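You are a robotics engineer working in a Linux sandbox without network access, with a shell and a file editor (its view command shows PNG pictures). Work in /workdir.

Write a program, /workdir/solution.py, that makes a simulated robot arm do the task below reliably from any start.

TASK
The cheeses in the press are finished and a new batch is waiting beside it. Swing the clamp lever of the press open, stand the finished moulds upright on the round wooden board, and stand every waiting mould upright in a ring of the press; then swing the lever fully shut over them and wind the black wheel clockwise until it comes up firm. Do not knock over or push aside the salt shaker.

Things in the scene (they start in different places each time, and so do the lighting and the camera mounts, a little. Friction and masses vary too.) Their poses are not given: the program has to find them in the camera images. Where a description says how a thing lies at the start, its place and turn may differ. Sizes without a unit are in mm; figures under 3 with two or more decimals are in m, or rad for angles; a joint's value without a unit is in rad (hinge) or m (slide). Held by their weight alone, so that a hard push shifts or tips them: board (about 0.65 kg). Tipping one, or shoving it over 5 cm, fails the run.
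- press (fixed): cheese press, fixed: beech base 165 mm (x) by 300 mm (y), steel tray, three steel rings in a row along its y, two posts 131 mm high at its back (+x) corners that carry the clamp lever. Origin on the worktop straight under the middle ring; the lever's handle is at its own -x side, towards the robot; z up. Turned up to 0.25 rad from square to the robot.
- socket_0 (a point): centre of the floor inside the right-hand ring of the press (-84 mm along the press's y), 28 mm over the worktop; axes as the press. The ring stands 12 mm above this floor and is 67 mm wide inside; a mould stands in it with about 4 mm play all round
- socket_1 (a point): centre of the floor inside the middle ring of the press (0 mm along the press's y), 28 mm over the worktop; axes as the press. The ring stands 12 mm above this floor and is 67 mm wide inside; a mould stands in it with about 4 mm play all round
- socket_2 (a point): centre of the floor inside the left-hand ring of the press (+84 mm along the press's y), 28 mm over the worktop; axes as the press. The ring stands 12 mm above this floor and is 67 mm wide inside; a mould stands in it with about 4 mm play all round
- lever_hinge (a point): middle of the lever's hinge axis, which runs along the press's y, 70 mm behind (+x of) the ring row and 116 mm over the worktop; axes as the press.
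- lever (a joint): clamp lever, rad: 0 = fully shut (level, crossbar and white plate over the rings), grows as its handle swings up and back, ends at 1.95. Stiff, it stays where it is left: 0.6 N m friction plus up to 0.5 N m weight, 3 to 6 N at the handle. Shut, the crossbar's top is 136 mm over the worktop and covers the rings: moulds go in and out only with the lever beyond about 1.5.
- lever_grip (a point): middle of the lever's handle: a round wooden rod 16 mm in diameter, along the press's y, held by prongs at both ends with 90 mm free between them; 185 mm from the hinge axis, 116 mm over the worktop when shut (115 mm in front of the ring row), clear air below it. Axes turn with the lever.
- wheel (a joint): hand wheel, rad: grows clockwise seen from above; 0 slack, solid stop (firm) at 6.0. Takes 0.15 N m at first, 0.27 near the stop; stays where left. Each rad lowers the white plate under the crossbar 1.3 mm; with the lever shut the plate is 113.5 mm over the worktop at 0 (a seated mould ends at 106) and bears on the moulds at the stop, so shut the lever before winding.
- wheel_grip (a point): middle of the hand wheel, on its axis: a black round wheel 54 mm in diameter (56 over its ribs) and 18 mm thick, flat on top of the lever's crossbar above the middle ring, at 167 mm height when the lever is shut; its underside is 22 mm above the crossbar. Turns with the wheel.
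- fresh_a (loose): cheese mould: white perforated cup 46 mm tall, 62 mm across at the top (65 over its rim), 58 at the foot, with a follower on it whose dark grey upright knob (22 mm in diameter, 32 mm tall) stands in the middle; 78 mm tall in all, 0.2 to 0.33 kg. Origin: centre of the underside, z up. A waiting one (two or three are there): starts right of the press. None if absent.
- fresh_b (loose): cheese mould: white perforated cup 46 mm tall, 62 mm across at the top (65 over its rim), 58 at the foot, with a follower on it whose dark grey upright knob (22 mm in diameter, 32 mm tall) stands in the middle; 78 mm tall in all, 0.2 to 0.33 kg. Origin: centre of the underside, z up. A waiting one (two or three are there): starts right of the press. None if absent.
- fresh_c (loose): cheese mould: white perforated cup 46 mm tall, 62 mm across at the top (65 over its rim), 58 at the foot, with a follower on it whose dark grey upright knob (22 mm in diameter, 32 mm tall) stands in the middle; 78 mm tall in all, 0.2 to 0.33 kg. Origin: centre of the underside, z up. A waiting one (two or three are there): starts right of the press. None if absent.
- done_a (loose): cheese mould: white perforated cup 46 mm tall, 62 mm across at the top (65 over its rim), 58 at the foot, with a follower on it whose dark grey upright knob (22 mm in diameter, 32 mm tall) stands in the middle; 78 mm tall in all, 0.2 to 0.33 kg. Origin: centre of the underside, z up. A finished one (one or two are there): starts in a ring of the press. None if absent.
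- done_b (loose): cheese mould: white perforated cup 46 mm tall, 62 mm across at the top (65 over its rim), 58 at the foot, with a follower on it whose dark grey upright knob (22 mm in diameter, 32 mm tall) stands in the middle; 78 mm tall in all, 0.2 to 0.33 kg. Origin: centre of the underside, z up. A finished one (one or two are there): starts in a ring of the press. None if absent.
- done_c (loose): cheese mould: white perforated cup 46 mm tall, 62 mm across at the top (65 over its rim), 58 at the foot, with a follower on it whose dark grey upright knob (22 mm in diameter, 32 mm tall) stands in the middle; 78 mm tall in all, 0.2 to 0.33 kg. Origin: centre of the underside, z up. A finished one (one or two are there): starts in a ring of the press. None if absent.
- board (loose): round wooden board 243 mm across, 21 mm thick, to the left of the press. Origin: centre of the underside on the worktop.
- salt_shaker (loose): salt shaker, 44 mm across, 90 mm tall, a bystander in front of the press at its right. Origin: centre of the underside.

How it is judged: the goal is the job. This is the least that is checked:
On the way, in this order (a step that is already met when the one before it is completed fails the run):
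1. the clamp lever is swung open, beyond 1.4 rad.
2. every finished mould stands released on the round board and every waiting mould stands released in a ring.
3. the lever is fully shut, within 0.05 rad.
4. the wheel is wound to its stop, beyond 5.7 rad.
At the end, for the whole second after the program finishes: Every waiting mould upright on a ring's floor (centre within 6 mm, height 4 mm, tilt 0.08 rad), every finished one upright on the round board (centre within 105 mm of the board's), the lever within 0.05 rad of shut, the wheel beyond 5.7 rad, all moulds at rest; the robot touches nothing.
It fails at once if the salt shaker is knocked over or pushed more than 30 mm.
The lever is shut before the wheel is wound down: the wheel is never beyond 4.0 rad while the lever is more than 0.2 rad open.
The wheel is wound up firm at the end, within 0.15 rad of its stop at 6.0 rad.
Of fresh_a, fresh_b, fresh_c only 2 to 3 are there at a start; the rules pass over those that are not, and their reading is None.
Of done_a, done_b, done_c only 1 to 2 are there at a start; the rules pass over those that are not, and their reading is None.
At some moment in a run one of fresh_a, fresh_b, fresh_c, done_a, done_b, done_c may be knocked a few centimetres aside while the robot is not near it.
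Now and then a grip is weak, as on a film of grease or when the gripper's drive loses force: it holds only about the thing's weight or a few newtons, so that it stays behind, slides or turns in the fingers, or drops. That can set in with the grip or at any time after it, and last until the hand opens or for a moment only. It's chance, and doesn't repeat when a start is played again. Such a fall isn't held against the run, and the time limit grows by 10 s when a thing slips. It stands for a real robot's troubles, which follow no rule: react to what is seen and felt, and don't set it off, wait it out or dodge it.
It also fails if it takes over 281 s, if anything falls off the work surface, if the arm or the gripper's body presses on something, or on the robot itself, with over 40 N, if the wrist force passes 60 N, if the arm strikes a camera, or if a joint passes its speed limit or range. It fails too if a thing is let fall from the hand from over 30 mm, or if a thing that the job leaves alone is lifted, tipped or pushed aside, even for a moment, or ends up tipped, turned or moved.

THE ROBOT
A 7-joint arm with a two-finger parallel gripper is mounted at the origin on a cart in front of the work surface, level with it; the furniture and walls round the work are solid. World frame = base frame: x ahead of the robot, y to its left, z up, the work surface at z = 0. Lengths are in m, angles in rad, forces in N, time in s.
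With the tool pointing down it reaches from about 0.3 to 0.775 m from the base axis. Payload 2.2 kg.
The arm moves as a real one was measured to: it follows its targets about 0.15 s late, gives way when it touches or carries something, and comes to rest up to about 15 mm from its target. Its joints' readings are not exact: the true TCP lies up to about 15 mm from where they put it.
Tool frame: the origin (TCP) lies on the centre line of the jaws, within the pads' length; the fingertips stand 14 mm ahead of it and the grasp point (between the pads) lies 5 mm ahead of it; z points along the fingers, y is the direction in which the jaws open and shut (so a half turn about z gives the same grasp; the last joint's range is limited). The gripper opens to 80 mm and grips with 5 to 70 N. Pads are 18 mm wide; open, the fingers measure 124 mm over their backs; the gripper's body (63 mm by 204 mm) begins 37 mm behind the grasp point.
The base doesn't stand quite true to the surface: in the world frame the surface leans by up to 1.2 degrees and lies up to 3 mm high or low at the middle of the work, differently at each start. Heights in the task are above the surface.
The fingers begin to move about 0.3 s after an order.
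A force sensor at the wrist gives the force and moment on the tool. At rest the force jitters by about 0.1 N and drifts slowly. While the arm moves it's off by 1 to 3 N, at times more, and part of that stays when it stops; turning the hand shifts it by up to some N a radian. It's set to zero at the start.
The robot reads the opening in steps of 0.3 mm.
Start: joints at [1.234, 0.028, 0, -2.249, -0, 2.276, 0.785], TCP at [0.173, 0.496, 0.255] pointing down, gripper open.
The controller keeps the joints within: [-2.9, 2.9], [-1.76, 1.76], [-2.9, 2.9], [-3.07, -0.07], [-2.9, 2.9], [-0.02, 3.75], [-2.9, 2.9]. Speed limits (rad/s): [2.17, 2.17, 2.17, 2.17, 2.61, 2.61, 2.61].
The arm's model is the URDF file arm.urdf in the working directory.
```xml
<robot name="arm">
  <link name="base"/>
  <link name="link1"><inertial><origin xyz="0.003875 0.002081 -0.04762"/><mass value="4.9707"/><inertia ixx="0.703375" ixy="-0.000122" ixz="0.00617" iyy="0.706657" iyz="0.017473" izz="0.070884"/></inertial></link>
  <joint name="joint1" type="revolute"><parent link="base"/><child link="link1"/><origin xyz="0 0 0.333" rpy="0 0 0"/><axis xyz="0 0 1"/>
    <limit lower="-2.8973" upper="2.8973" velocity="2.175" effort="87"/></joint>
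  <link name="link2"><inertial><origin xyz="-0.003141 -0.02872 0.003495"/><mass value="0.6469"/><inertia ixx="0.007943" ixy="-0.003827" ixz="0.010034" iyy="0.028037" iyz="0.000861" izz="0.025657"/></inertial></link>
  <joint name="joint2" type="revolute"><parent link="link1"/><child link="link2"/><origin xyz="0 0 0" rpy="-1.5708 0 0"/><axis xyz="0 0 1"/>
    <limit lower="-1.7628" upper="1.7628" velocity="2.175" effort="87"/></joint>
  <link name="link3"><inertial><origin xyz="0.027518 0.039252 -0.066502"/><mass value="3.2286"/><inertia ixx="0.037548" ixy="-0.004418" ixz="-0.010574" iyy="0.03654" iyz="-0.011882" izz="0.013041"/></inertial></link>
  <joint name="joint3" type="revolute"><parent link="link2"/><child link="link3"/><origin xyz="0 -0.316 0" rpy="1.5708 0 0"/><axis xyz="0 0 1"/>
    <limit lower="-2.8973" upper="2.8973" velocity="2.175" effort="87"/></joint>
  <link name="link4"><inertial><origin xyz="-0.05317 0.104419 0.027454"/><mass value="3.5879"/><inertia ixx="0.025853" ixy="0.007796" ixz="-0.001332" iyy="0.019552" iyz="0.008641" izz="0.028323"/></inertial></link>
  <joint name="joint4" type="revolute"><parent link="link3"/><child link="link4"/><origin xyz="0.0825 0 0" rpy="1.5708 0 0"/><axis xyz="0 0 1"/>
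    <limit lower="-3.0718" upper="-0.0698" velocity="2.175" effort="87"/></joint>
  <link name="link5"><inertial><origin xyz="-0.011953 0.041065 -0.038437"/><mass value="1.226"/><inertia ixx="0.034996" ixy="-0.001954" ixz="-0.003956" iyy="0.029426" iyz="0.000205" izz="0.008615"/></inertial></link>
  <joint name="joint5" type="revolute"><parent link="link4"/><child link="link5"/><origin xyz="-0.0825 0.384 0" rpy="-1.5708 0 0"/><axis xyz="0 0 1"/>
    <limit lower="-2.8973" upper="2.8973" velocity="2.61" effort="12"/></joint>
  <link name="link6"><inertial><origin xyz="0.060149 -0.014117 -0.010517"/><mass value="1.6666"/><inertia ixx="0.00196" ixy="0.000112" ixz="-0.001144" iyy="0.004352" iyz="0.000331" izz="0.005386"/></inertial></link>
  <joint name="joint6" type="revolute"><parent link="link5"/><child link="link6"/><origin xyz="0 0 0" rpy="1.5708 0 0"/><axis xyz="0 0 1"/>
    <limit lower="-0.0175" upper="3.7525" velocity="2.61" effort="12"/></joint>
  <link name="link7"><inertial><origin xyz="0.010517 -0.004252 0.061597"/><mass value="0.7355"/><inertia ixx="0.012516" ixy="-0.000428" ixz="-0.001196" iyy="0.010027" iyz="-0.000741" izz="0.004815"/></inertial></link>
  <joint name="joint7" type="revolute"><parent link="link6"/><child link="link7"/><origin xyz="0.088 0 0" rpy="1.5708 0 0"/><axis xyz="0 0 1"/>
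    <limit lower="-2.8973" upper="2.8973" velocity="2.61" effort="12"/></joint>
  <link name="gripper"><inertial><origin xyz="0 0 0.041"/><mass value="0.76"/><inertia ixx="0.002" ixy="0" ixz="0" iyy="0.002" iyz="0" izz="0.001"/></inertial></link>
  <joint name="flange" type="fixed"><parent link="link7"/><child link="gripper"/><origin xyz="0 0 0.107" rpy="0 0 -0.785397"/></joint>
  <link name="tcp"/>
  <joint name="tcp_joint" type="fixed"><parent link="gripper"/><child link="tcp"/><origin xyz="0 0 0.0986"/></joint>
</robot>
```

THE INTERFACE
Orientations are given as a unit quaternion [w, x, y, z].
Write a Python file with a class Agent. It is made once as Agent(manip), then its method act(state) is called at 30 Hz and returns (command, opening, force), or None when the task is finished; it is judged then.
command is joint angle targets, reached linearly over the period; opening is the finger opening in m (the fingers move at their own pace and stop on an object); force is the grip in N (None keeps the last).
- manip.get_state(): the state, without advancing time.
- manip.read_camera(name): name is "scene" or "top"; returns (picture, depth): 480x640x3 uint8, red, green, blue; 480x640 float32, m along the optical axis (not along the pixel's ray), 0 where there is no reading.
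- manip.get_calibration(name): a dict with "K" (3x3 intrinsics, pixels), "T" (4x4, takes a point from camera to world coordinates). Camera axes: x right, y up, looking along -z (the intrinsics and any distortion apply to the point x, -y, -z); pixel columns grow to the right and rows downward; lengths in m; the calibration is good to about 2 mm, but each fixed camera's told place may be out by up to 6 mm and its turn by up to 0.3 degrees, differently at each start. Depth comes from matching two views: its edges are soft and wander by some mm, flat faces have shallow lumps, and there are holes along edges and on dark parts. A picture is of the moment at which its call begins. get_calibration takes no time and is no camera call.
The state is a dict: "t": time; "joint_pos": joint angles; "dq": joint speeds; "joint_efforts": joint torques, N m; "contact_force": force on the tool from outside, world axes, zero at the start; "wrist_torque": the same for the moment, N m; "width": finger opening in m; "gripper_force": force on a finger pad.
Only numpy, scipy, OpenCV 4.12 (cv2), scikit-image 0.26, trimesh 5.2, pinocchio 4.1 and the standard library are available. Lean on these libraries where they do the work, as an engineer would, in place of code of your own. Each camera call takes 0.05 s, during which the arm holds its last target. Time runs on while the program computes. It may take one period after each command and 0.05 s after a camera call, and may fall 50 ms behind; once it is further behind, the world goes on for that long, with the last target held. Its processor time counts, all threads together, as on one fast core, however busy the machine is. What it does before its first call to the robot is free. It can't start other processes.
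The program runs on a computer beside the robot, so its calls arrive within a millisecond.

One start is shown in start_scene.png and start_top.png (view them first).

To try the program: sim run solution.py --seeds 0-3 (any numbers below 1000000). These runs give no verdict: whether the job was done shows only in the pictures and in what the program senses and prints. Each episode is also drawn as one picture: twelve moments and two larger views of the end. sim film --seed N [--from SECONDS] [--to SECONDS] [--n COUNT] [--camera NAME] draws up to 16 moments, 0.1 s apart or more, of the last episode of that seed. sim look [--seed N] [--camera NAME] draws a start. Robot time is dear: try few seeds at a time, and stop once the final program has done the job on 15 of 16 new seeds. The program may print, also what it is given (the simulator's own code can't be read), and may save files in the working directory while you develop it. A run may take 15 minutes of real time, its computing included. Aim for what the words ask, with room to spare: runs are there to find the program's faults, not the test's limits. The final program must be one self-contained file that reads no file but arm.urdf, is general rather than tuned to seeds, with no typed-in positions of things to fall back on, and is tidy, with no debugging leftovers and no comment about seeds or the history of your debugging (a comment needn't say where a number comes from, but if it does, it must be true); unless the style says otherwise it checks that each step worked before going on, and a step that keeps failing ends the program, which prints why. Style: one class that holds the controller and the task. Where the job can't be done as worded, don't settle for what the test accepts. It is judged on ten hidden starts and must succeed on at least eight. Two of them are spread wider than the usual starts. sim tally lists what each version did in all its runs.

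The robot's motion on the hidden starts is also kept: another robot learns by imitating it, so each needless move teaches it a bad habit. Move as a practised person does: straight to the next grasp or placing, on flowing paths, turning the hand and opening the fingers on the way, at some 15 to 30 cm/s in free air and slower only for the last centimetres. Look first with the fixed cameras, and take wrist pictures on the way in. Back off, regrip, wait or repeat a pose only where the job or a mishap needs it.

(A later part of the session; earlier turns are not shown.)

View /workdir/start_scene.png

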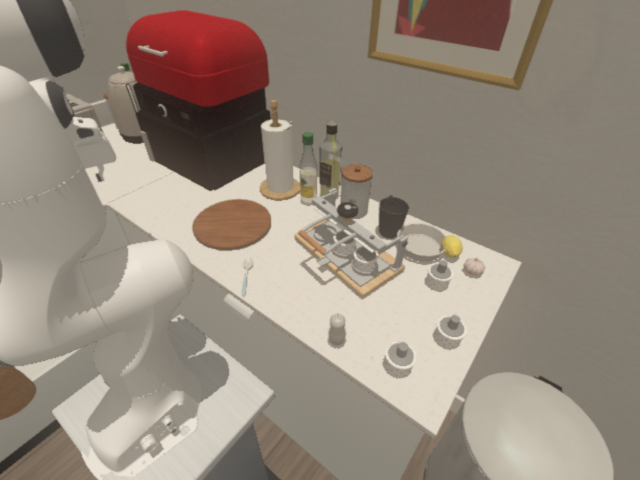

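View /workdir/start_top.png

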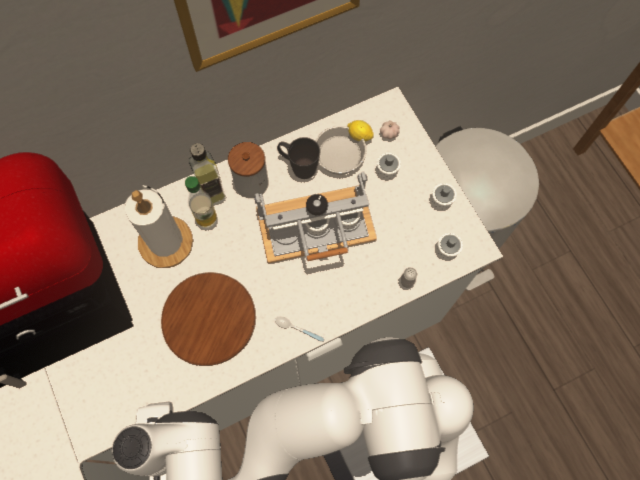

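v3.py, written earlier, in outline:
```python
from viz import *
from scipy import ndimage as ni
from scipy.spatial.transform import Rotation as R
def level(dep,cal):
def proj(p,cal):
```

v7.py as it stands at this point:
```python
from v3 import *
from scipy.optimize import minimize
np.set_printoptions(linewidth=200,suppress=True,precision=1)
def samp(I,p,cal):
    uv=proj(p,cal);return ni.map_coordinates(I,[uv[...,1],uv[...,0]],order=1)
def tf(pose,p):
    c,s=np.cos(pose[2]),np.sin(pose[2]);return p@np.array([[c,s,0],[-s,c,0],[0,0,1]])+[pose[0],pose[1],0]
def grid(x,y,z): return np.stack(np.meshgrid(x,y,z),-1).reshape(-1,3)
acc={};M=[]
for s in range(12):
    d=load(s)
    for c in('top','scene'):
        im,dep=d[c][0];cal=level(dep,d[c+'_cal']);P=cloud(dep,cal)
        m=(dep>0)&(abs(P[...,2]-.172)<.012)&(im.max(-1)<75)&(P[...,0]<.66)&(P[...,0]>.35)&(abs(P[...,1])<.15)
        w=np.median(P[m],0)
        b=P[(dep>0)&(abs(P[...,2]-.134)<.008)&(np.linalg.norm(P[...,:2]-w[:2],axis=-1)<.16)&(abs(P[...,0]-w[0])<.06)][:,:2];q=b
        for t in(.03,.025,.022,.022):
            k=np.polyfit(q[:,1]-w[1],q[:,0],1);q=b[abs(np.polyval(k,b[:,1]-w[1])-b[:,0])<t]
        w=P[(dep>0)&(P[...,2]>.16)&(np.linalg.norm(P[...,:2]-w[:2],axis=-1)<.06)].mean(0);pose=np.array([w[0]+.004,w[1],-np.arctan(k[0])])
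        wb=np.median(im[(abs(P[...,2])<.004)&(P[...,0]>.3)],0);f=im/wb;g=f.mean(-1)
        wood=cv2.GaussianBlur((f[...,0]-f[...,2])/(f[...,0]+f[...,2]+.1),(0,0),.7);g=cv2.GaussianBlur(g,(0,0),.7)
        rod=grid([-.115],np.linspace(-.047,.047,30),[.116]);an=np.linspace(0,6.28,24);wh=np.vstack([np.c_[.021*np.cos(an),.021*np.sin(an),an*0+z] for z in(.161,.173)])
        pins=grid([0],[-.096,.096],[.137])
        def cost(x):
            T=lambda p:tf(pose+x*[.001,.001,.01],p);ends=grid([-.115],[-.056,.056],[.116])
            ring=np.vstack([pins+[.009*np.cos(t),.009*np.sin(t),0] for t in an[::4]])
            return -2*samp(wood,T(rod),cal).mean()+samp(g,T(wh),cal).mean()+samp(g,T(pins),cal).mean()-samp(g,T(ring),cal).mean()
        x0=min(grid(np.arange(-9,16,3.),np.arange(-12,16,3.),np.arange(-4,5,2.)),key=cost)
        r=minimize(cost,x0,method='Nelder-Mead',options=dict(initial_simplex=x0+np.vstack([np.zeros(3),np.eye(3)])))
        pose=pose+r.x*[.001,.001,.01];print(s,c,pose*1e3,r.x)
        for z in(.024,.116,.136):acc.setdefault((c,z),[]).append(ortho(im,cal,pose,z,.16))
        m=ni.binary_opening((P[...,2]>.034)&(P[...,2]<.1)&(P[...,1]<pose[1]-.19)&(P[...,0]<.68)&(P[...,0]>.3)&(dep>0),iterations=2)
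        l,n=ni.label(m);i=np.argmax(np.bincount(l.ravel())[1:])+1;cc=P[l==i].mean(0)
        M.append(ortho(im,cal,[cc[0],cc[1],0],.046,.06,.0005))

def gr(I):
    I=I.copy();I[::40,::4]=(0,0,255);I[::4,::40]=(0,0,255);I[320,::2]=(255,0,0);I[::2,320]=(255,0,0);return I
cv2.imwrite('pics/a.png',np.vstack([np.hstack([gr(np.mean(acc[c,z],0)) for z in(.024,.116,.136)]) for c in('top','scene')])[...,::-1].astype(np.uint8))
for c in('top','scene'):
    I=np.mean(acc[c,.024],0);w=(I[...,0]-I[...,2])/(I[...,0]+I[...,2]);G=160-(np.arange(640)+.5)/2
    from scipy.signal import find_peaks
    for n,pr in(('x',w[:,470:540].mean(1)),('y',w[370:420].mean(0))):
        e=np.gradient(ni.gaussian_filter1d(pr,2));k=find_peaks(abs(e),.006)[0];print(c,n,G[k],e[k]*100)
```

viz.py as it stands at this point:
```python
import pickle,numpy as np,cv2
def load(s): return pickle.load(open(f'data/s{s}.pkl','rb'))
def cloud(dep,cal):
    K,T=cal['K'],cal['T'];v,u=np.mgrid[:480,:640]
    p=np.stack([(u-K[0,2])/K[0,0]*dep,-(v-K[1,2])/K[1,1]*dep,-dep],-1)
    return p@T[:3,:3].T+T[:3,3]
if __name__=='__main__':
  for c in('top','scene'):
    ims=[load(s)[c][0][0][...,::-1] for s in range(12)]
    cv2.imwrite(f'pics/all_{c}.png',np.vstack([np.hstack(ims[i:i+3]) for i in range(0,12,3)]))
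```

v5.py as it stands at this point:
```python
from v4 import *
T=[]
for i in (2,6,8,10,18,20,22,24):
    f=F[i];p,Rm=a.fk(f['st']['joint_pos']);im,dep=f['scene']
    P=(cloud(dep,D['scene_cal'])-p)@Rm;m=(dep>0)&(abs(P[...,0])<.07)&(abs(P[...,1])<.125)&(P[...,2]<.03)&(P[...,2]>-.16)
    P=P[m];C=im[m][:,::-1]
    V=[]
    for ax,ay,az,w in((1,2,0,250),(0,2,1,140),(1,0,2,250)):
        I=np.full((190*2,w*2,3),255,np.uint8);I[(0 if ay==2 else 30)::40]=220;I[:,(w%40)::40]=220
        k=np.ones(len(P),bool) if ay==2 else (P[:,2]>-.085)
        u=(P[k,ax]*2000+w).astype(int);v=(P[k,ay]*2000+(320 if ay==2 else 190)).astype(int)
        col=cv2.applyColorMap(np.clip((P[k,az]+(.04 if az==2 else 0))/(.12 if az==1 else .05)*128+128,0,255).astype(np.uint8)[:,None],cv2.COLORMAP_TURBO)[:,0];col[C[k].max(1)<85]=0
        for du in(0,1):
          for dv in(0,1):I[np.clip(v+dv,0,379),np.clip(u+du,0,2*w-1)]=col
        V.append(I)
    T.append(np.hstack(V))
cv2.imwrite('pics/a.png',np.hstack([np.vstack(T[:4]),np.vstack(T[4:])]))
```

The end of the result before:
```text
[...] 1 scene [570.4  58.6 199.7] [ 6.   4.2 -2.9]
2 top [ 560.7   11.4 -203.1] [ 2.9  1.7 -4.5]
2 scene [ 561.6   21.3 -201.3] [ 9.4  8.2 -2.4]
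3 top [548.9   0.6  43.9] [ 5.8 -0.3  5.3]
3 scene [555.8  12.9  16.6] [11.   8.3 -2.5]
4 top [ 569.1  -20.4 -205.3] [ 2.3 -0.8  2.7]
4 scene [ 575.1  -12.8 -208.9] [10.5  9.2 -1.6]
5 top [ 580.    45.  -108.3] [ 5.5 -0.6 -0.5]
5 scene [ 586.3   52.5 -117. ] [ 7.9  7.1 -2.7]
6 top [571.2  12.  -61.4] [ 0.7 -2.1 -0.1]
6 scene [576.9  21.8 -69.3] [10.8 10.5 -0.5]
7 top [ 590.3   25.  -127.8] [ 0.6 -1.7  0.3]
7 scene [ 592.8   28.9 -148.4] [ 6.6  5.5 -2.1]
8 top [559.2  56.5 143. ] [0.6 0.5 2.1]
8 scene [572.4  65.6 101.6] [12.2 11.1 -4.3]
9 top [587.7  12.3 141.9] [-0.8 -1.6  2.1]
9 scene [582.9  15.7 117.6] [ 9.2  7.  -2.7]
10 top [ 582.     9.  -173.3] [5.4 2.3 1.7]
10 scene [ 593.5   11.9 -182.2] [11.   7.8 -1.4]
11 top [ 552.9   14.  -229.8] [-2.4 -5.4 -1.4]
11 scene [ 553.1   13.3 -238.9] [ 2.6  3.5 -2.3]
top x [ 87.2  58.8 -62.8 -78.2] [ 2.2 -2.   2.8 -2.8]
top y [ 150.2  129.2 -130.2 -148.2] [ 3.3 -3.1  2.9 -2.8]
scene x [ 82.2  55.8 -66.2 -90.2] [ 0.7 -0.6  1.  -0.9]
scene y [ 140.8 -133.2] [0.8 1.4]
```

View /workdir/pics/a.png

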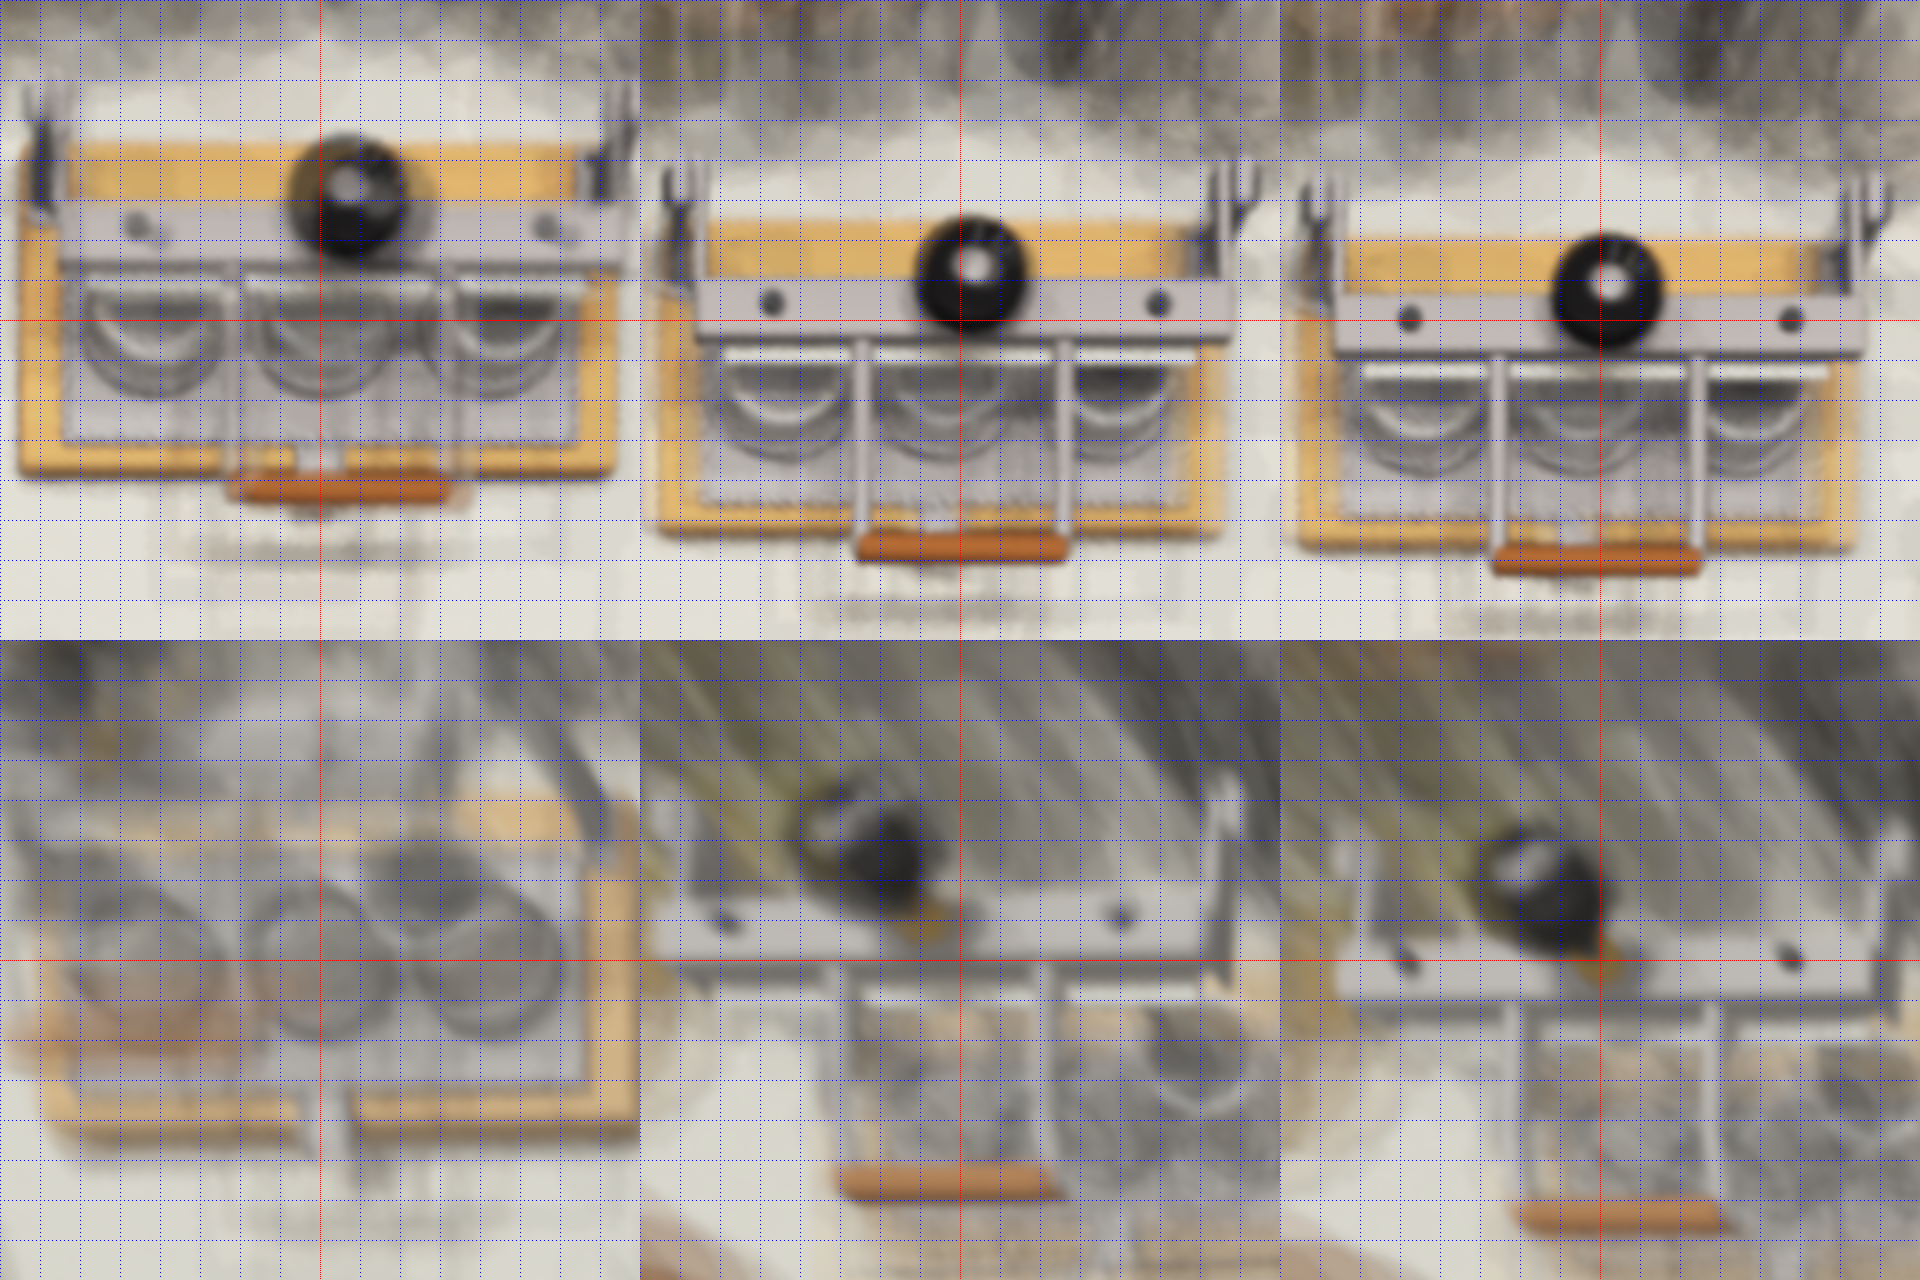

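```bash
cd /workdir; cat > solution.py <<'E'
"""Change the cheeses in a press: open the lever, swap the moulds, shut it, wind the wheel.

Positions are in the work frame: the scene camera's world, levelled so that the worktop is z = 0.
A hand pose is (x, y, z, yaw, lean). The arm stays in one vertical plane (joints 3 and 5 at zero)
and lean tips the fingers away from the base in that plane. The errors of the joint readings and
of the camera's mount are estimated on the way, from where the scene camera sees the hand.
"""
from collections import deque
from itertools import product
from types import SimpleNamespace

import cv2
import numpy as np
import pinocchio as pin
from scipy import ndimage
from scipy.optimize import least_squares, minimize
from skimage.transform import EuclideanTransform

# Motion
PERIOD = 1 / 30
LAG_TICKS = 5
SPEED, CREEP, ACCELERATION = 0.28, 0.035, 0.8
POSE_SCALE = np.array([1, 1, 1, 0.18, 0.25])        # path length per unit of each pose coordinate
ANGLE_ROWS = np.array([[1, 0, 0, 0, 0, 0, -1], [0, -1, 0, 1, 0, 1, 0],      # yaw, lean
                       [0, 0, 1, 0, 0, 0, 0], [0, 0, 0, 0, 1, 0, 0]], float)
MARGIN = 0.016                                      # clearance wanted along a path
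TRIES = 4

# Hand, in the tool frame
GRASP_POINT = 0.005
PATCH = np.array([-0.037, 0.058, -0.1205])          # dark patch on the wrist housing
FLANK_X = -0.021                                    # flat side of the gripper's body

# Press, in its own frame
SOCKETS = np.array([[0, y, 0.028] for y in (-0.084, 0, 0.084)])
RING_HEIGHT = 0.012
HINGE = np.array([0.070, 0, 0.116])
HANDLE = np.array([-0.115, 0, 0.116])
WHEEL = np.array([0, 0, 0.167])
LEVER_OPEN = 1.68
WHEEL_TRAVEL = 6.0

# Moulds and board
RIM_HEIGHT, RIM_RADIUS, MOULD_HEIGHT = 0.046, 0.0325, 0.078
KNOB_GRIP = 0.068                                   # TCP over the underside of a gripped mould
KNOB_OPENING = 0.05
BOARD_RADIUS, BOARD_HEIGHT = 0.1215, 0.021


class Agent:
    def __init__(self, manip):
        self.model = pin.buildModelFromUrdf("arm.urdf")
        self.data = self.model.createData()
        self.tcp = self.model.getFrameId("tcp")
        self.manip = manip
        self.state = None
        self.cameras = {}
        self.level = np.eye(4)              # base frame to work frame
        # Kalman filter over 7 joint offsets and the shift and turn of the scene camera.
        self.errors = np.zeros(13)
        self.errors_cov = np.diag(np.repeat([0.006, 0.004, 0.003], [7, 3, 3]) ** 2)
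        self.errors_used = np.zeros(13)     # follows self.errors smoothly
        self.target = None
        self.targets = deque(maxlen=LAG_TICKS + 1)
        self.trim = np.zeros(5)             # integral action against sag and joint friction
        self.touching = False
        self.wrenches = deque(maxlen=8)
        self.command = None
        self.opening, self.grip_force = 0.08, 20.0
        self.press = self.board = self.clutter = None
        self.lever = 0.0
        self.moulds = []
        self.held = None
        self.task = self.run()

    def act(self, state):
        self.state = state
        self.wrenches.append(np.r_[state["contact_force"], state["wrist_torque"]])
        try:
            next(self.task)
        except StopIteration:
            return None
        except RuntimeError as reason:
            print(f"Stopped at {state['t']:.1f} s: {reason}")
            return None
        return self.servo(), self.opening, self.grip_force

    # ---------------------------------------------------------------- the task

    def run(self):
        self.survey()
        self.command = np.array(self.state["joint_pos"])
        self.target = self.hand_pose()
        yield from self.open_lever()
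        yield from self.arrange_moulds()
        yield from self.shut_lever()
        yield from self.wind_wheel()
        yield from self.arrange_moulds()
        print("Done: moulds changed, lever shut, wheel firm.")

    def open_lever(self):
        for _ in range(TRIES):
            if (yield from self.swing_lever(LEVER_OPEN)):
                return
            yield from self.follow([self.exit_pose()])
            self.lever = self.lever_angle(self.look())
            print(f"The handle slipped; the lever is at {self.lever:.2f} rad.")
            if self.lever > LEVER_OPEN - 0.08:
                return
        raise RuntimeError("the lever would not open")

    def shut_lever(self):
        """Shut the lever and end over the wheel, from where the camera can check it."""
        for _ in range(TRIES):
            yield from self.swing_lever(0.0)
            away = self.exit_pose()
            yield from self.follow([away])
            self.lever = self.lever_angle(self.look())
            if self.lever < 0.035:
                return
            print(f"The lever is still {self.lever:.2f} rad open.")
        raise RuntimeError("the lever would not shut")

    # ---------------------------------------------------------------- perception

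    def survey(self):
        """Level both cameras on the worktop and find everything on it."""
        views, presses = {}, {}
        for name in ("top", "scene"):
            calibration = self.manip.get_calibration(name)
            camera = SimpleNamespace(K=np.array(calibration["K"]), T=np.array(calibration["T"]))
            self.cameras[name] = camera
            view = views[name] = self.picture(name)
            self.level = self.levelling(self.cloud(view, 4))
            camera.T = self.level @ camera.T
            presses[name] = self.find_press(view)
        self.press = presses["scene"]
        top = self.cameras["top"]
        top.T[:2, 3] += self.press[:2] - presses["top"][:2]
        self.board = self.find_board(views["top"])

        waiting = [p for p in self.find_moulds(views["scene"]) if self.in_press(p)[1] < -0.15]
        finished = [s for s in self.on_press(SOCKETS) if self.ring_is_filled(views, s)]
        if not waiting or not finished:
            raise RuntimeError(f"saw {len(waiting)} waiting and {len(finished)} finished moulds")
        self.moulds = [SimpleNamespace(place=place, fresh=fresh, missing=False)
                       for fresh, places in ((False, finished), (True, waiting[:3])) for place in places]

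        points = np.vstack([self.cloud(view, 2) for view in views.values()])
        local = self.in_press(points)
        keep = (points[:, 2] > 0.035) & (points[:, 2] < 0.45) & (points[:, 0] > 0.29)
        keep &= (np.abs(local[:, 0] + 0.02) > 0.135) | (np.abs(local[:, 1]) > 0.175)
        for mould in self.moulds:
            keep &= self.distance(points, mould.place) > 0.05
        cells, count = np.unique(np.round(points[keep] / 0.01).astype(int), axis=0, return_counts=True)
        self.clutter = cells[count > 1] * 0.01

    @staticmethod
    def levelling(points):
        """The transform that brings the worktop, as seen, to z = 0."""
        points = points[(np.abs(points[:, 2]) < 0.035) & (points[:, 0] > 0.3)]
        middle = np.r_[points[:, :2].mean(0), 0]
        terms = np.c_[points[:, :2] - middle[:2], np.ones(len(points))]
        flat = np.ones(len(points), bool)
        for tolerance in (0.012, 0.008, 0.005, 0.005, 0.005, 0.005):
            plane = np.linalg.lstsq(terms[flat], points[flat, 2], rcond=None)[0]
            flat = np.abs(terms @ plane - points[:, 2]) < tolerance
        turn = pin.exp3(np.array([-plane[1], plane[0], 0]))
        return pin.SE3(turn, middle - turn @ (middle + [0, 0, plane[2]])).homogeneous

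    def find_press(self, view):
        """(x, y, yaw) of the shut press: roughly from its heights, then from its colours."""
        cell, half = 0.005, 34
        heights, corner = self.height_map(view, cell)
        offsets = self.grid(*[np.arange(-half, half + 1) * cell] * 2, [0])
        layers = [(np.abs(heights - z) < 0.012).astype(np.float32) for z in (0.132, 0.172, 0.026)]
        best = (0, None)
        for yaw in np.arange(-0.42, 0.43, 0.07):
            x, y, _ = self.placed((0, 0, -yaw), offsets).T
            parts = [(abs(x) < 0.015) & (abs(y) < 0.135) & (abs(y) > 0.04), np.hypot(x, y) < 0.027,
                     (abs(x + 0.058) < 0.017) & (abs(y) < 0.15)]
            score = sum(cv2.filter2D(layer, -1, (part / part.sum()).reshape(2 * half + 1, -1))
                        for layer, part in zip(layers, parts))
            if score.max() > best[0]:
                peak = np.array(np.unravel_index(score.argmax(), score.shape))
                best = (score.max(), np.r_[corner + peak * cell, yaw])
        if best[0] < 1.3:
            raise RuntimeError("cannot find the press")

        wood = self.woodiness(view)
        front, side = np.r_[-0.12:-0.02:0.005, 0.02:0.12:0.005], np.arange(-0.055, 0.03, 0.003)
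        rod = np.linspace(-0.042, 0.042, 18)
        edges = [(self.grid([-0.060], front, [0.020]), [-1, 0, 0]),     # points, way into the wood
                 (self.grid([-0.075], front, [0.010]), [1, 0, 0]),
                 (self.grid(side, [-0.130], [0.020]), [0, -1, 0]),
                 (self.grid(side, [-0.150], [0.010]), [0, 1, 0])]
        inside = np.vstack([p + 0.003 * np.array(way) for p, way in edges] + [HANDLE + self.grid([0, 0], rod, [0])])
        outside = np.vstack([p - 0.003 * np.array(way) for p, way in edges]
                            + [HANDLE + self.grid([-0.014, 0.014], rod, [0])])
        pins = self.grid([0], [-0.095, 0.095], [0.139])
        around = (pins[:, None] + self.circle(0.009, 8)).reshape(-1, 3)
        step = np.array([0.001, 0.001, 0.01])

        def misfit(change):
            def mean(image, points):
                return self.sample(view, image, self.placed(best[1] + change * step, points)).mean(-1)
            return (mean(wood, outside) - mean(wood, inside)
                    + 0.15 * (mean(view.shade, pins) - mean(view.shade, around)))

        changes = self.grid(np.arange(-12, 13, 3.0), np.arange(-15, 16, 3.0), np.arange(-7.5, 8, 2.5))
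        return best[1] + self.polish(misfit, changes[misfit(changes).argmin()]) * step

    def find_board(self, view):
        pixels = np.mgrid[:480:2, :640:2][::-1].transpose(1, 2, 0)
        points = self.unproject(view, pixels, view.depth[::2, ::2])
        wooden = (self.woodiness(view)[::2, ::2] > 0.2) & (np.abs(points[..., 2] - 0.015) < 0.02)
        wooden &= (self.in_press(points)[..., 1] > 0.16) & (points[..., 0] > 0.2)
        labels, count = ndimage.label(ndimage.binary_opening(ndimage.binary_fill_holes(wooden), iterations=2))
        if count:
            blob = labels == 1 + np.bincount(labels.ravel())[1:].argmax()
            outline = self.at_height(view, pixels[blob & ~ndimage.binary_erosion(blob)], BOARD_HEIGHT)
            fit = least_squares(lambda c: self.distance(outline, c) - BOARD_RADIUS, outline[:, :2].mean(0),
                                loss="soft_l1", f_scale=0.004)
            if np.median(np.abs(fit.fun)) < 0.012:
                return np.r_[fit.x, BOARD_HEIGHT]
        raise RuntimeError("cannot find the board")

    def ring_is_filled(self, views, socket):
        """Whether the front of a mould shows under the shut lever."""
        front = socket + self.placed((0, 0, self.press[2]), self.grid([-0.03], [-0.008, 0, 0.008], [0.036, 0.042]))
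        gaps = np.concatenate([self.depth_gap(view, front) for view in views.values()])
        return np.sum(np.abs(gaps) < 0.018) > np.sum(gaps > 0.022)

    def find_moulds(self, view):
        """Places of the upright moulds in a view, clearest first."""
        cell = 0.004
        heights, corner = self.height_map(view, cell)
        disc = cv2.getStructuringElement(cv2.MORPH_ELLIPSE, (15, 15)).astype(np.float32)
        found = []
        for floor in (0.0, 0.028):
            layer = (np.abs(heights - floor - RIM_HEIGHT - 0.006) < 0.016).astype(np.float32)
            cover = cv2.GaussianBlur(cv2.filter2D(layer, -1, disc / disc.sum()), (0, 0), 1.5)
            for peak in np.argwhere((cover > 0.3) & (cover == cv2.dilate(cover, np.ones((9, 9))))):
                found.append(self.fit_mould(view, np.r_[corner + peak * cell, floor], 0.018))
        places = []
        for _, place in sorted(filter(None, found), key=lambda fit: -fit[0]):
            if all(self.distance(place, other) > 0.04 for other in places):
                places.append(place)
        return places

    def fit_mould(self, view, guess, reach):
        """(contrast, place) of the mould whose white rim is within reach of the guess, or None."""
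        sight = view.camera.T[:3, 3] - guess
        ways = self.circle(1.0, 36)
        facing = ways @ sight / np.linalg.norm(sight[:2])
        clear, near = ways[facing > -0.85], ways[facing > 0.3]      # the knob hides the far side
        rim = guess + [0, 0, RIM_HEIGHT]

        def contrasts(shift):
            centre = rim + 0.001 * shift[..., None, :] @ np.eye(2, 3)

            def ring(radius, way):
                return self.sample(view, view.shade, centre + radius * way)
            return np.concatenate([ring(0.030, clear) - ring(0.024, clear), ring(0.030, near) - ring(0.036, near)], -1)

        def misfit(shift):
            return -np.tanh(contrasts(shift) / 0.4).mean(-1)

        steps = np.arange(-reach, reach + 0.001, 0.002) * 1000
        shifts = self.grid(steps, steps)
        shift = self.polish(misfit, shifts[misfit(shifts).argmin()])
        contrast = np.percentile(contrasts(shift), 30)
        centre = rim + np.r_[shift * 0.001, 0]
        gaps = self.depth_gap(view, centre + 0.022 * ways[facing > -0.2])
        self.dbg = (contrast, -np.nanmedian(gaps) * sight[2] / np.linalg.norm(sight))
        if contrast < 0.08 or np.isnan(gaps).mean() > 0.5:
            return None
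        floor = guess[2] - np.nanmedian(gaps) * sight[2] / np.linalg.norm(sight)
        pixel = self.project(view, centre)[0]
        for height in (0.0, BOARD_HEIGHT, SOCKETS[0, 2]):
            place = self.at_height(view, pixel, height + RIM_HEIGHT) - [0, 0, RIM_HEIGHT]
            if self.floor_under(place) == height and abs(floor - height) < 0.008:
                return contrast, place
        if not 0 < floor < 0.05:
            return None
        return contrast, self.at_height(view, pixel, floor + RIM_HEIGHT) - [0, 0, RIM_HEIGHT]

    def floor_under(self, place):
        x, y, _ = self.in_press(place)
        if abs(x) < 0.08 and abs(y) < 0.15:
            return SOCKETS[0, 2]
        return BOARD_HEIGHT if self.distance(place, self.board) < BOARD_RADIUS else 0.0

    # ---------------------------------------------------------------- camera geometry

    def picture(self, name):
        colour, depth = self.manip.read_camera(name)
        shade = cv2.log(cv2.cvtColor(colour, cv2.COLOR_RGB2GRAY).astype(np.float32) + 10)
        return SimpleNamespace(camera=self.cameras[name], colour=colour, shade=shade,
                               depth=np.where(depth > 0, depth, np.float32("nan")))

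    @staticmethod
    def woodiness(view):
        """How much redder than blue each pixel is, against the tint of the light."""
        sparse = view.colour[::8, ::8].reshape(-1, 3)
        brightness = sparse.min(1)
        white = np.median(sparse[brightness >= np.percentile(brightness, 88)], 0).astype(np.float32)
        red, blue = view.colour[..., 0] / white[0], view.colour[..., 2] / white[2]
        return cv2.GaussianBlur((red - blue) / (red + blue + 0.1), (0, 0), 0.6)

    @staticmethod
    def project(view, points):
        """Pixels (column, row) and depths of points."""
        K, T = view.camera.K, view.camera.T
        seen = ((points - T[:3, 3]) @ T[:3, :3] * [1, -1, -1]) @ K.T
        return seen[..., :2] / seen[..., 2:], seen[..., 2]

    @staticmethod
    def unproject(view, pixels, depth):
        K, T = view.camera.K, view.camera.T
        to_ray = T[:3, :3] * [1, -1, -1] @ np.linalg.inv(K)
        return T[:3, 3] + (pixels @ to_ray[:, :2].T + to_ray[:, 2]) * np.asarray(depth)[..., None]

    def at_height(self, view, pixels, height):
        eye = view.camera.T[:3, 3]
        rays = self.unproject(view, pixels, 1.0) - eye
        return eye + rays * (height - eye[2]) / rays[..., 2:]

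    def sample(self, view, image, points, order=1):
        pixels = self.project(view, points)[0]
        return ndimage.map_coordinates(image, [pixels[..., 1], pixels[..., 0]], order=order, mode="nearest")

    def depth_gap(self, view, points):
        """How far behind each point the seen surface lies: negative if hidden, nan if unknown."""
        return self.sample(view, view.depth, points, order=0) - self.project(view, points)[1]

    def cloud(self, view, stride):
        """The seen points within the arm's reach."""
        pixels = np.mgrid[:480:stride, :640:stride][::-1].reshape(2, -1).T
        points = self.unproject(view, pixels, view.depth[::stride, ::stride].ravel())
        return points[(points[:, 0] > 0.2) & (np.hypot(points[:, 0], points[:, 1]) < 0.89) & (points[:, 2] > -0.04)]

    def height_map(self, view, cell):
        """Highest seen point in each cell, indexed [x, y], and the place of the first cell."""
        corner = np.array([0.2, -0.9])
        points = self.cloud(view, 1)
        heights = np.zeros((round(0.7 / cell), round(1.8 / cell)))
        np.maximum.at(heights, tuple(np.round((points[:, :2] - corner) / cell).astype(int).T), points[:, 2])
        return heights, corner

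    # ---------------------------------------------------------------- plain geometry

    @staticmethod
    def grid(*axes):
        return np.stack(np.meshgrid(*axes, indexing="ij"), -1).reshape(-1, len(axes))

    @staticmethod
    def circle(radius, count):
        angles = np.arange(count) * 2 * np.pi / count
        return radius * np.c_[np.cos(angles), np.sin(angles), np.zeros(count)]

    @staticmethod
    def distance(a, b):
        """Horizontal distance."""
        return np.hypot(a[..., 0] - b[..., 0], a[..., 1] - b[..., 1])

    @staticmethod
    def placed(frames, points):
        """Points given in one or several frames (x, y, yaw), in the work frame."""
        x, y, yaw = np.moveaxis(np.asarray(frames, float), -1, 0)
        if np.ndim(x):
            x, y, yaw = x[:, None], y[:, None], yaw[:, None]
        flat = x + 1j * y + (points[..., 0] + 1j * points[..., 1]) * np.exp(1j * yaw)
        return np.stack([flat.real, flat.imag, np.broadcast_to(points[..., 2], flat.shape)], -1)

    def on_press(self, points):
        return self.placed(self.press, points)

    def in_press(self, points):
        return self.placed((0, 0, -self.press[2]), points[..., :3] - np.r_[self.press[:2], 0])

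    def on_lever(self, points, angle):
        """Where points of the shut lever are when it is opened by an angle."""
        return self.on_press(HINGE + (points - HINGE) @ pin.exp3(np.array([0.0, angle, 0.0])).T)

    @staticmethod
    def polish(misfit, start):
        simplex = start + np.vstack([np.zeros(len(start)), np.eye(len(start))])
        return minimize(misfit, start, method="Nelder-Mead",
                        options={"initial_simplex": simplex, "xatol": 0.15, "fatol": 1.0}).x
E
cat > t1.py <<'E'
import time,pickle,numpy as np,cv2,sys
from solution import *
from v3 import ortho
np.set_printoptions(linewidth=200,suppress=True,precision=1)
class M:
    def __init__(s,d,k=0):s.d=d;s.k=k
    def get_calibration(s,n):return s.d[n+'_cal']
    def read_camera(s,n):return s.d[n][s.k]
acc={}
for s in range(12):
    d=pickle.load(open(f'data/s{s}.pkl','rb'));a=Agent(M(d));t=time.process_time();a.survey();t=time.process_time()-t
    V={n:a.picture(n) for n in('top','scene')}
    c=a.clutter;j=c[(abs(c[:,1]-.05)<.05)&(c[:,0]<.8)&(c[:,2]>.13)]
    print(s,'%.2f'%t,a.press*1e3,'dyaw',(a.find_press(V['top'])-a.press)*1e3,'board',a.board*1e3,[int(a.ring_is_filled(V,x)) for x in a.on_press(SOCKETS)],len(a.moulds),len(a.clutter),'jar',j[:,0].min(),np.median(j[:,2]),[len(a.find_moulds(v)) for v in V.values()])
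    for m in a.moulds:
        if m.fresh:
            a.fit_mould(V['scene'],m.place,.008);g=a.dbg;f=a.fit_mould(V['top'],m.place,.008)
            print('     ',m.place*1e3,a.in_press(m.place)*1e3,np.array(g)*1e3,np.array(a.dbg)*1e3,f and (f[1]-m.place)*1e3)
    for n,v in V.items():
        for z in(.04,.116,.136):acc.setdefault((n,z),[]).append(ortho(v.colour,vars(v.camera),a.press,z,.16))
def gr(I):
    I=I.copy();I[::40,::4]=(0,0,255);I[::4,::40]=(0,0,255);I[320,::2]=(255,0,0);I[::2,320]=(255,0,0);return I
cv2.imwrite('pics/a.png',np.vstack([np.hstack([gr(np.mean(acc[c,z],0)) for z in(.04,.116,.136)]) for c in('top','scene')])[...,::-1].astype(np.uint8))
E
export OMP_NUM_THREADS=1 OPENBLAS_NUM_THREADS=1; python3 t1.py
```

View /workdir/pics/a.png

```text
0 3.99 [ 571.3  -31.6 -248.4] dyaw [-0.  0.  1.] board [450.  323.5  21. ] [0, 1, 1] 5 4046 jar 0.72 0.15 [3, 3]
      [ 343.2 -315.1    0. ] [-151.4 -330.9    0. ] [336.5   2.9] [521.4   0.8] [-0.5  0.2 -0. ]
      [ 460.5 -404.5    0. ] [ -15.7 -388.7    0. ] [326.3   2.7] [526.9   4.7] [-0.7 -0.   0. ]
      [ 576.4 -263.8    0. ] [  62.  -223.8    0. ] [273.9   2.3] [501.8  -5.7] [0.2 0.6 0. ]
1 3.82 [567.2  57.1 214.8] dyaw [-0.   0.   8.3] board [406.2 353.9  21. ] [1, 0, 1] 4 4162 jar 0.72 0.15 [2, 2]
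      [ 498.  -347.8    0. ] [-153.9 -380.8    0. ] [334.6   2.3] [470.2  -2.8] [ 1.6  2.5 -0. ]
      [ 450.8 -200.     0. ] [-168.5 -226.4    0. ] [314.    0.8] [462.1   3.5] [1.2 2.9 0. ]
2 3.73 [ 556.9   17.1 -205.2] dyaw [ 0.  -0.1 -0.5] board [455.6 373.2  21. ] [1, 0, 0] 3 3916 jar 0.72 0.15 [2, 2]
      [ 444.3 -386.2   -0. ] [ -28.1 -417.8   -0. ] [367.4   2.4] [471.2  -4.1] [2.9 4.1 0. ]
      [ 611.5 -296.6    0. ] [ 117.4 -296.     0. ] [290.    1.7] [453.9  -2.9] [2.9 3.7 0. ]
3 3.82 [549.8   9.6  48. ] dyaw [  0.1  -0.1 -10.2] board [415.4 368.4  21. ] [0, 0, 1] 3 3941 jar 0.72 0.15 [2, 2]
      [ 355.3 -257.1    0. ] [-207.1 -257.1    0. ] [295.5   3. ] [328.7  -2.5] [ 2.8  3.1 -0. ]
      [ 474.3 -334.6   -0. ] [ -91.9 -340.2   -0. ] [288.9   2. ] [358.7  -7.9] [3.2 2.8 0. ]
4 3.87 [ 572.3  -15.  -206.2] dyaw [-0.  -0.  -7.6] board [442.9 337.8  21. ] [1, 0, 1] 4 4370 jar 0.72 0.15 [2, 2]
      [ 410.7 -309.8    0. ] [ -97.8 -321.6    0. ] [293.5   2. ] [339.1  -2. ] [1.6 3.8 0. ]
      [ 547.8 -308.7    0. ] [  36.2 -292.5    0. ] [272.8   3. ] [354.    3.2] [ 1.4  3.  -0. ]
5 3.81 [ 583.7   50.  -110.1] dyaw [-0.1  0.  -3.3] board [425.  365.5  21. ] [1, 1, 0] 4 3607 jar 0.73 0.15 [2, 2]
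      [ 484.3 -365.7    0. ] [ -53.1 -424.1    0. ] [328.9   1.9] [300.6  -0.1] [-1.6  1.8  0. ]
      [ 560.6 -307.4    0. ] [  16.3 -357.8    0. ] [286.9   2.5] [316.7   0.5] [-0.8  1.5  0. ]
6 3.86 [571.4  18.  -61.2] dyaw [-0.  -0.1 -4.5] board [402.1 350.9  21. ] [1, 1, 0] 5 3845 jar 0.72 0.15 [3, 3]
      [ 348.  -357.8    0. ] [-200.  -388.7    0. ] [253.    2.9] [290.    4.8] [3.  2.5 0. ]
      [ 458.7 -192.7    0. ] [ -99.6 -217.2    0. ] [247.5   2.9] [275.7   2.7] [2.7 3.2 0. ]
      [ 581.8 -283.9    0. ] [  28.9 -300.7    0. ] [233.2   2.7] [267.2   0.8] [3.1 3.  0. ]
7 3.80 [ 589.7   26.6 -140.2] dyaw [ 0.1 -0.1  5.9] board [474.5 343.9  21. ] [1, 0, 1] 5 3802 jar 0.72 0.15 [3, 3]
      [ 342.9 -390.6    0. ] [-186.1 -447.5    0. ] [377.9   2.3] [492.2   3.6] [ 5.8  3.6 -0. ]
      [ 564.2 -370.6   -0. ] [  30.3 -396.8   -0. ] [340.8  -0.9] [456.8  -1.5] [4.2 4.9 0. ]
      [ 483.6 -262.4    0. ] [ -64.7 -301.     0. ] [327.6   2.4] [454.9  -0.1] [4.7 3.6 0. ]
8 3.90 [565.7  61.3 148.5] dyaw [ 0.1 -0.  -6. ] board [419.9 366.4  21. ] [0, 1, 1] 4 3776 jar 0.73 0.15 [2, 2]
      [ 434.8 -306.8    0. ] [-183.9 -344.7    0. ] [241.    1.6] [228.4  -0.8] [2.2 2.9 0. ]
      [ 563.1 -351.    -0. ] [ -63.6 -407.4   -0. ] [213.4   3.7] [250.4  -2.7] [2.6 2.2 0. ]
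9 3.80 [578.   13.6 144.2] dyaw [ -0.1  -0.1 -19.1] board [412.9 369.8  21. ] [1, 0, 0] 3 4467 jar 0.72 0.15 [2, 2]
      [ 579.6 -380.2    0. ] [ -55.1 -389.9    0. ] [278.3   1.7] [265.    0.9] [ 2.2  2.3 -0. ]
      [ 320.6 -267.1    0. ] [-295.1 -240.8    0. ] [240.7   1.6] [281.9   0.3] [1.8 2.5 0. ]
10 3.69 [ 591.3    9.8 -170.9] dyaw [  0.1   0.1 -10.9] board [414.  373.1  21. ] [1, 0, 1] 5 3898 jar 0.73 0.15 [1, 3]
      [ 353.2 -407.3    0. ] [-163.7 -451.5    0. ] [349.4   3. ] [393.9  -9.1] None
      [ 422.8 -309.6    0. ] [-111.7 -343.4    0. ] [305.5   2.5] [381.2  -7.6] [3.9 4.3 0. ]
      [ 486.1 -193.1    0. ] [ -69.2 -217.8    0. ] [260.7   0.9] [367.5 -10. ] None
11 3.65 [ 554.1   12.2 -240. ] dyaw [ 0.1 -0.   4.9] board [443.3 348.2  21. ] [1, 0, 0] 4 4424 jar 0.71 0.15 [3, 3]
      [ 345.5 -345.8    0. ] [-117.6 -397.4    0. ] [357.3   1.9] [539.5   1.3] [-1.4 -1.8  0. ]
      [ 441. -334.    0.] [ -27.6 -363.2    0. ] [333.8   2.7] [566.2  -2.9] [-1.1 -1.4  0. ]
      [ 589.3 -248.7    0. ] [  96.1 -245.1    0. ] [244.9   1.6] [537.2  -0.4] [-0.1 -0.5  0. ]
```

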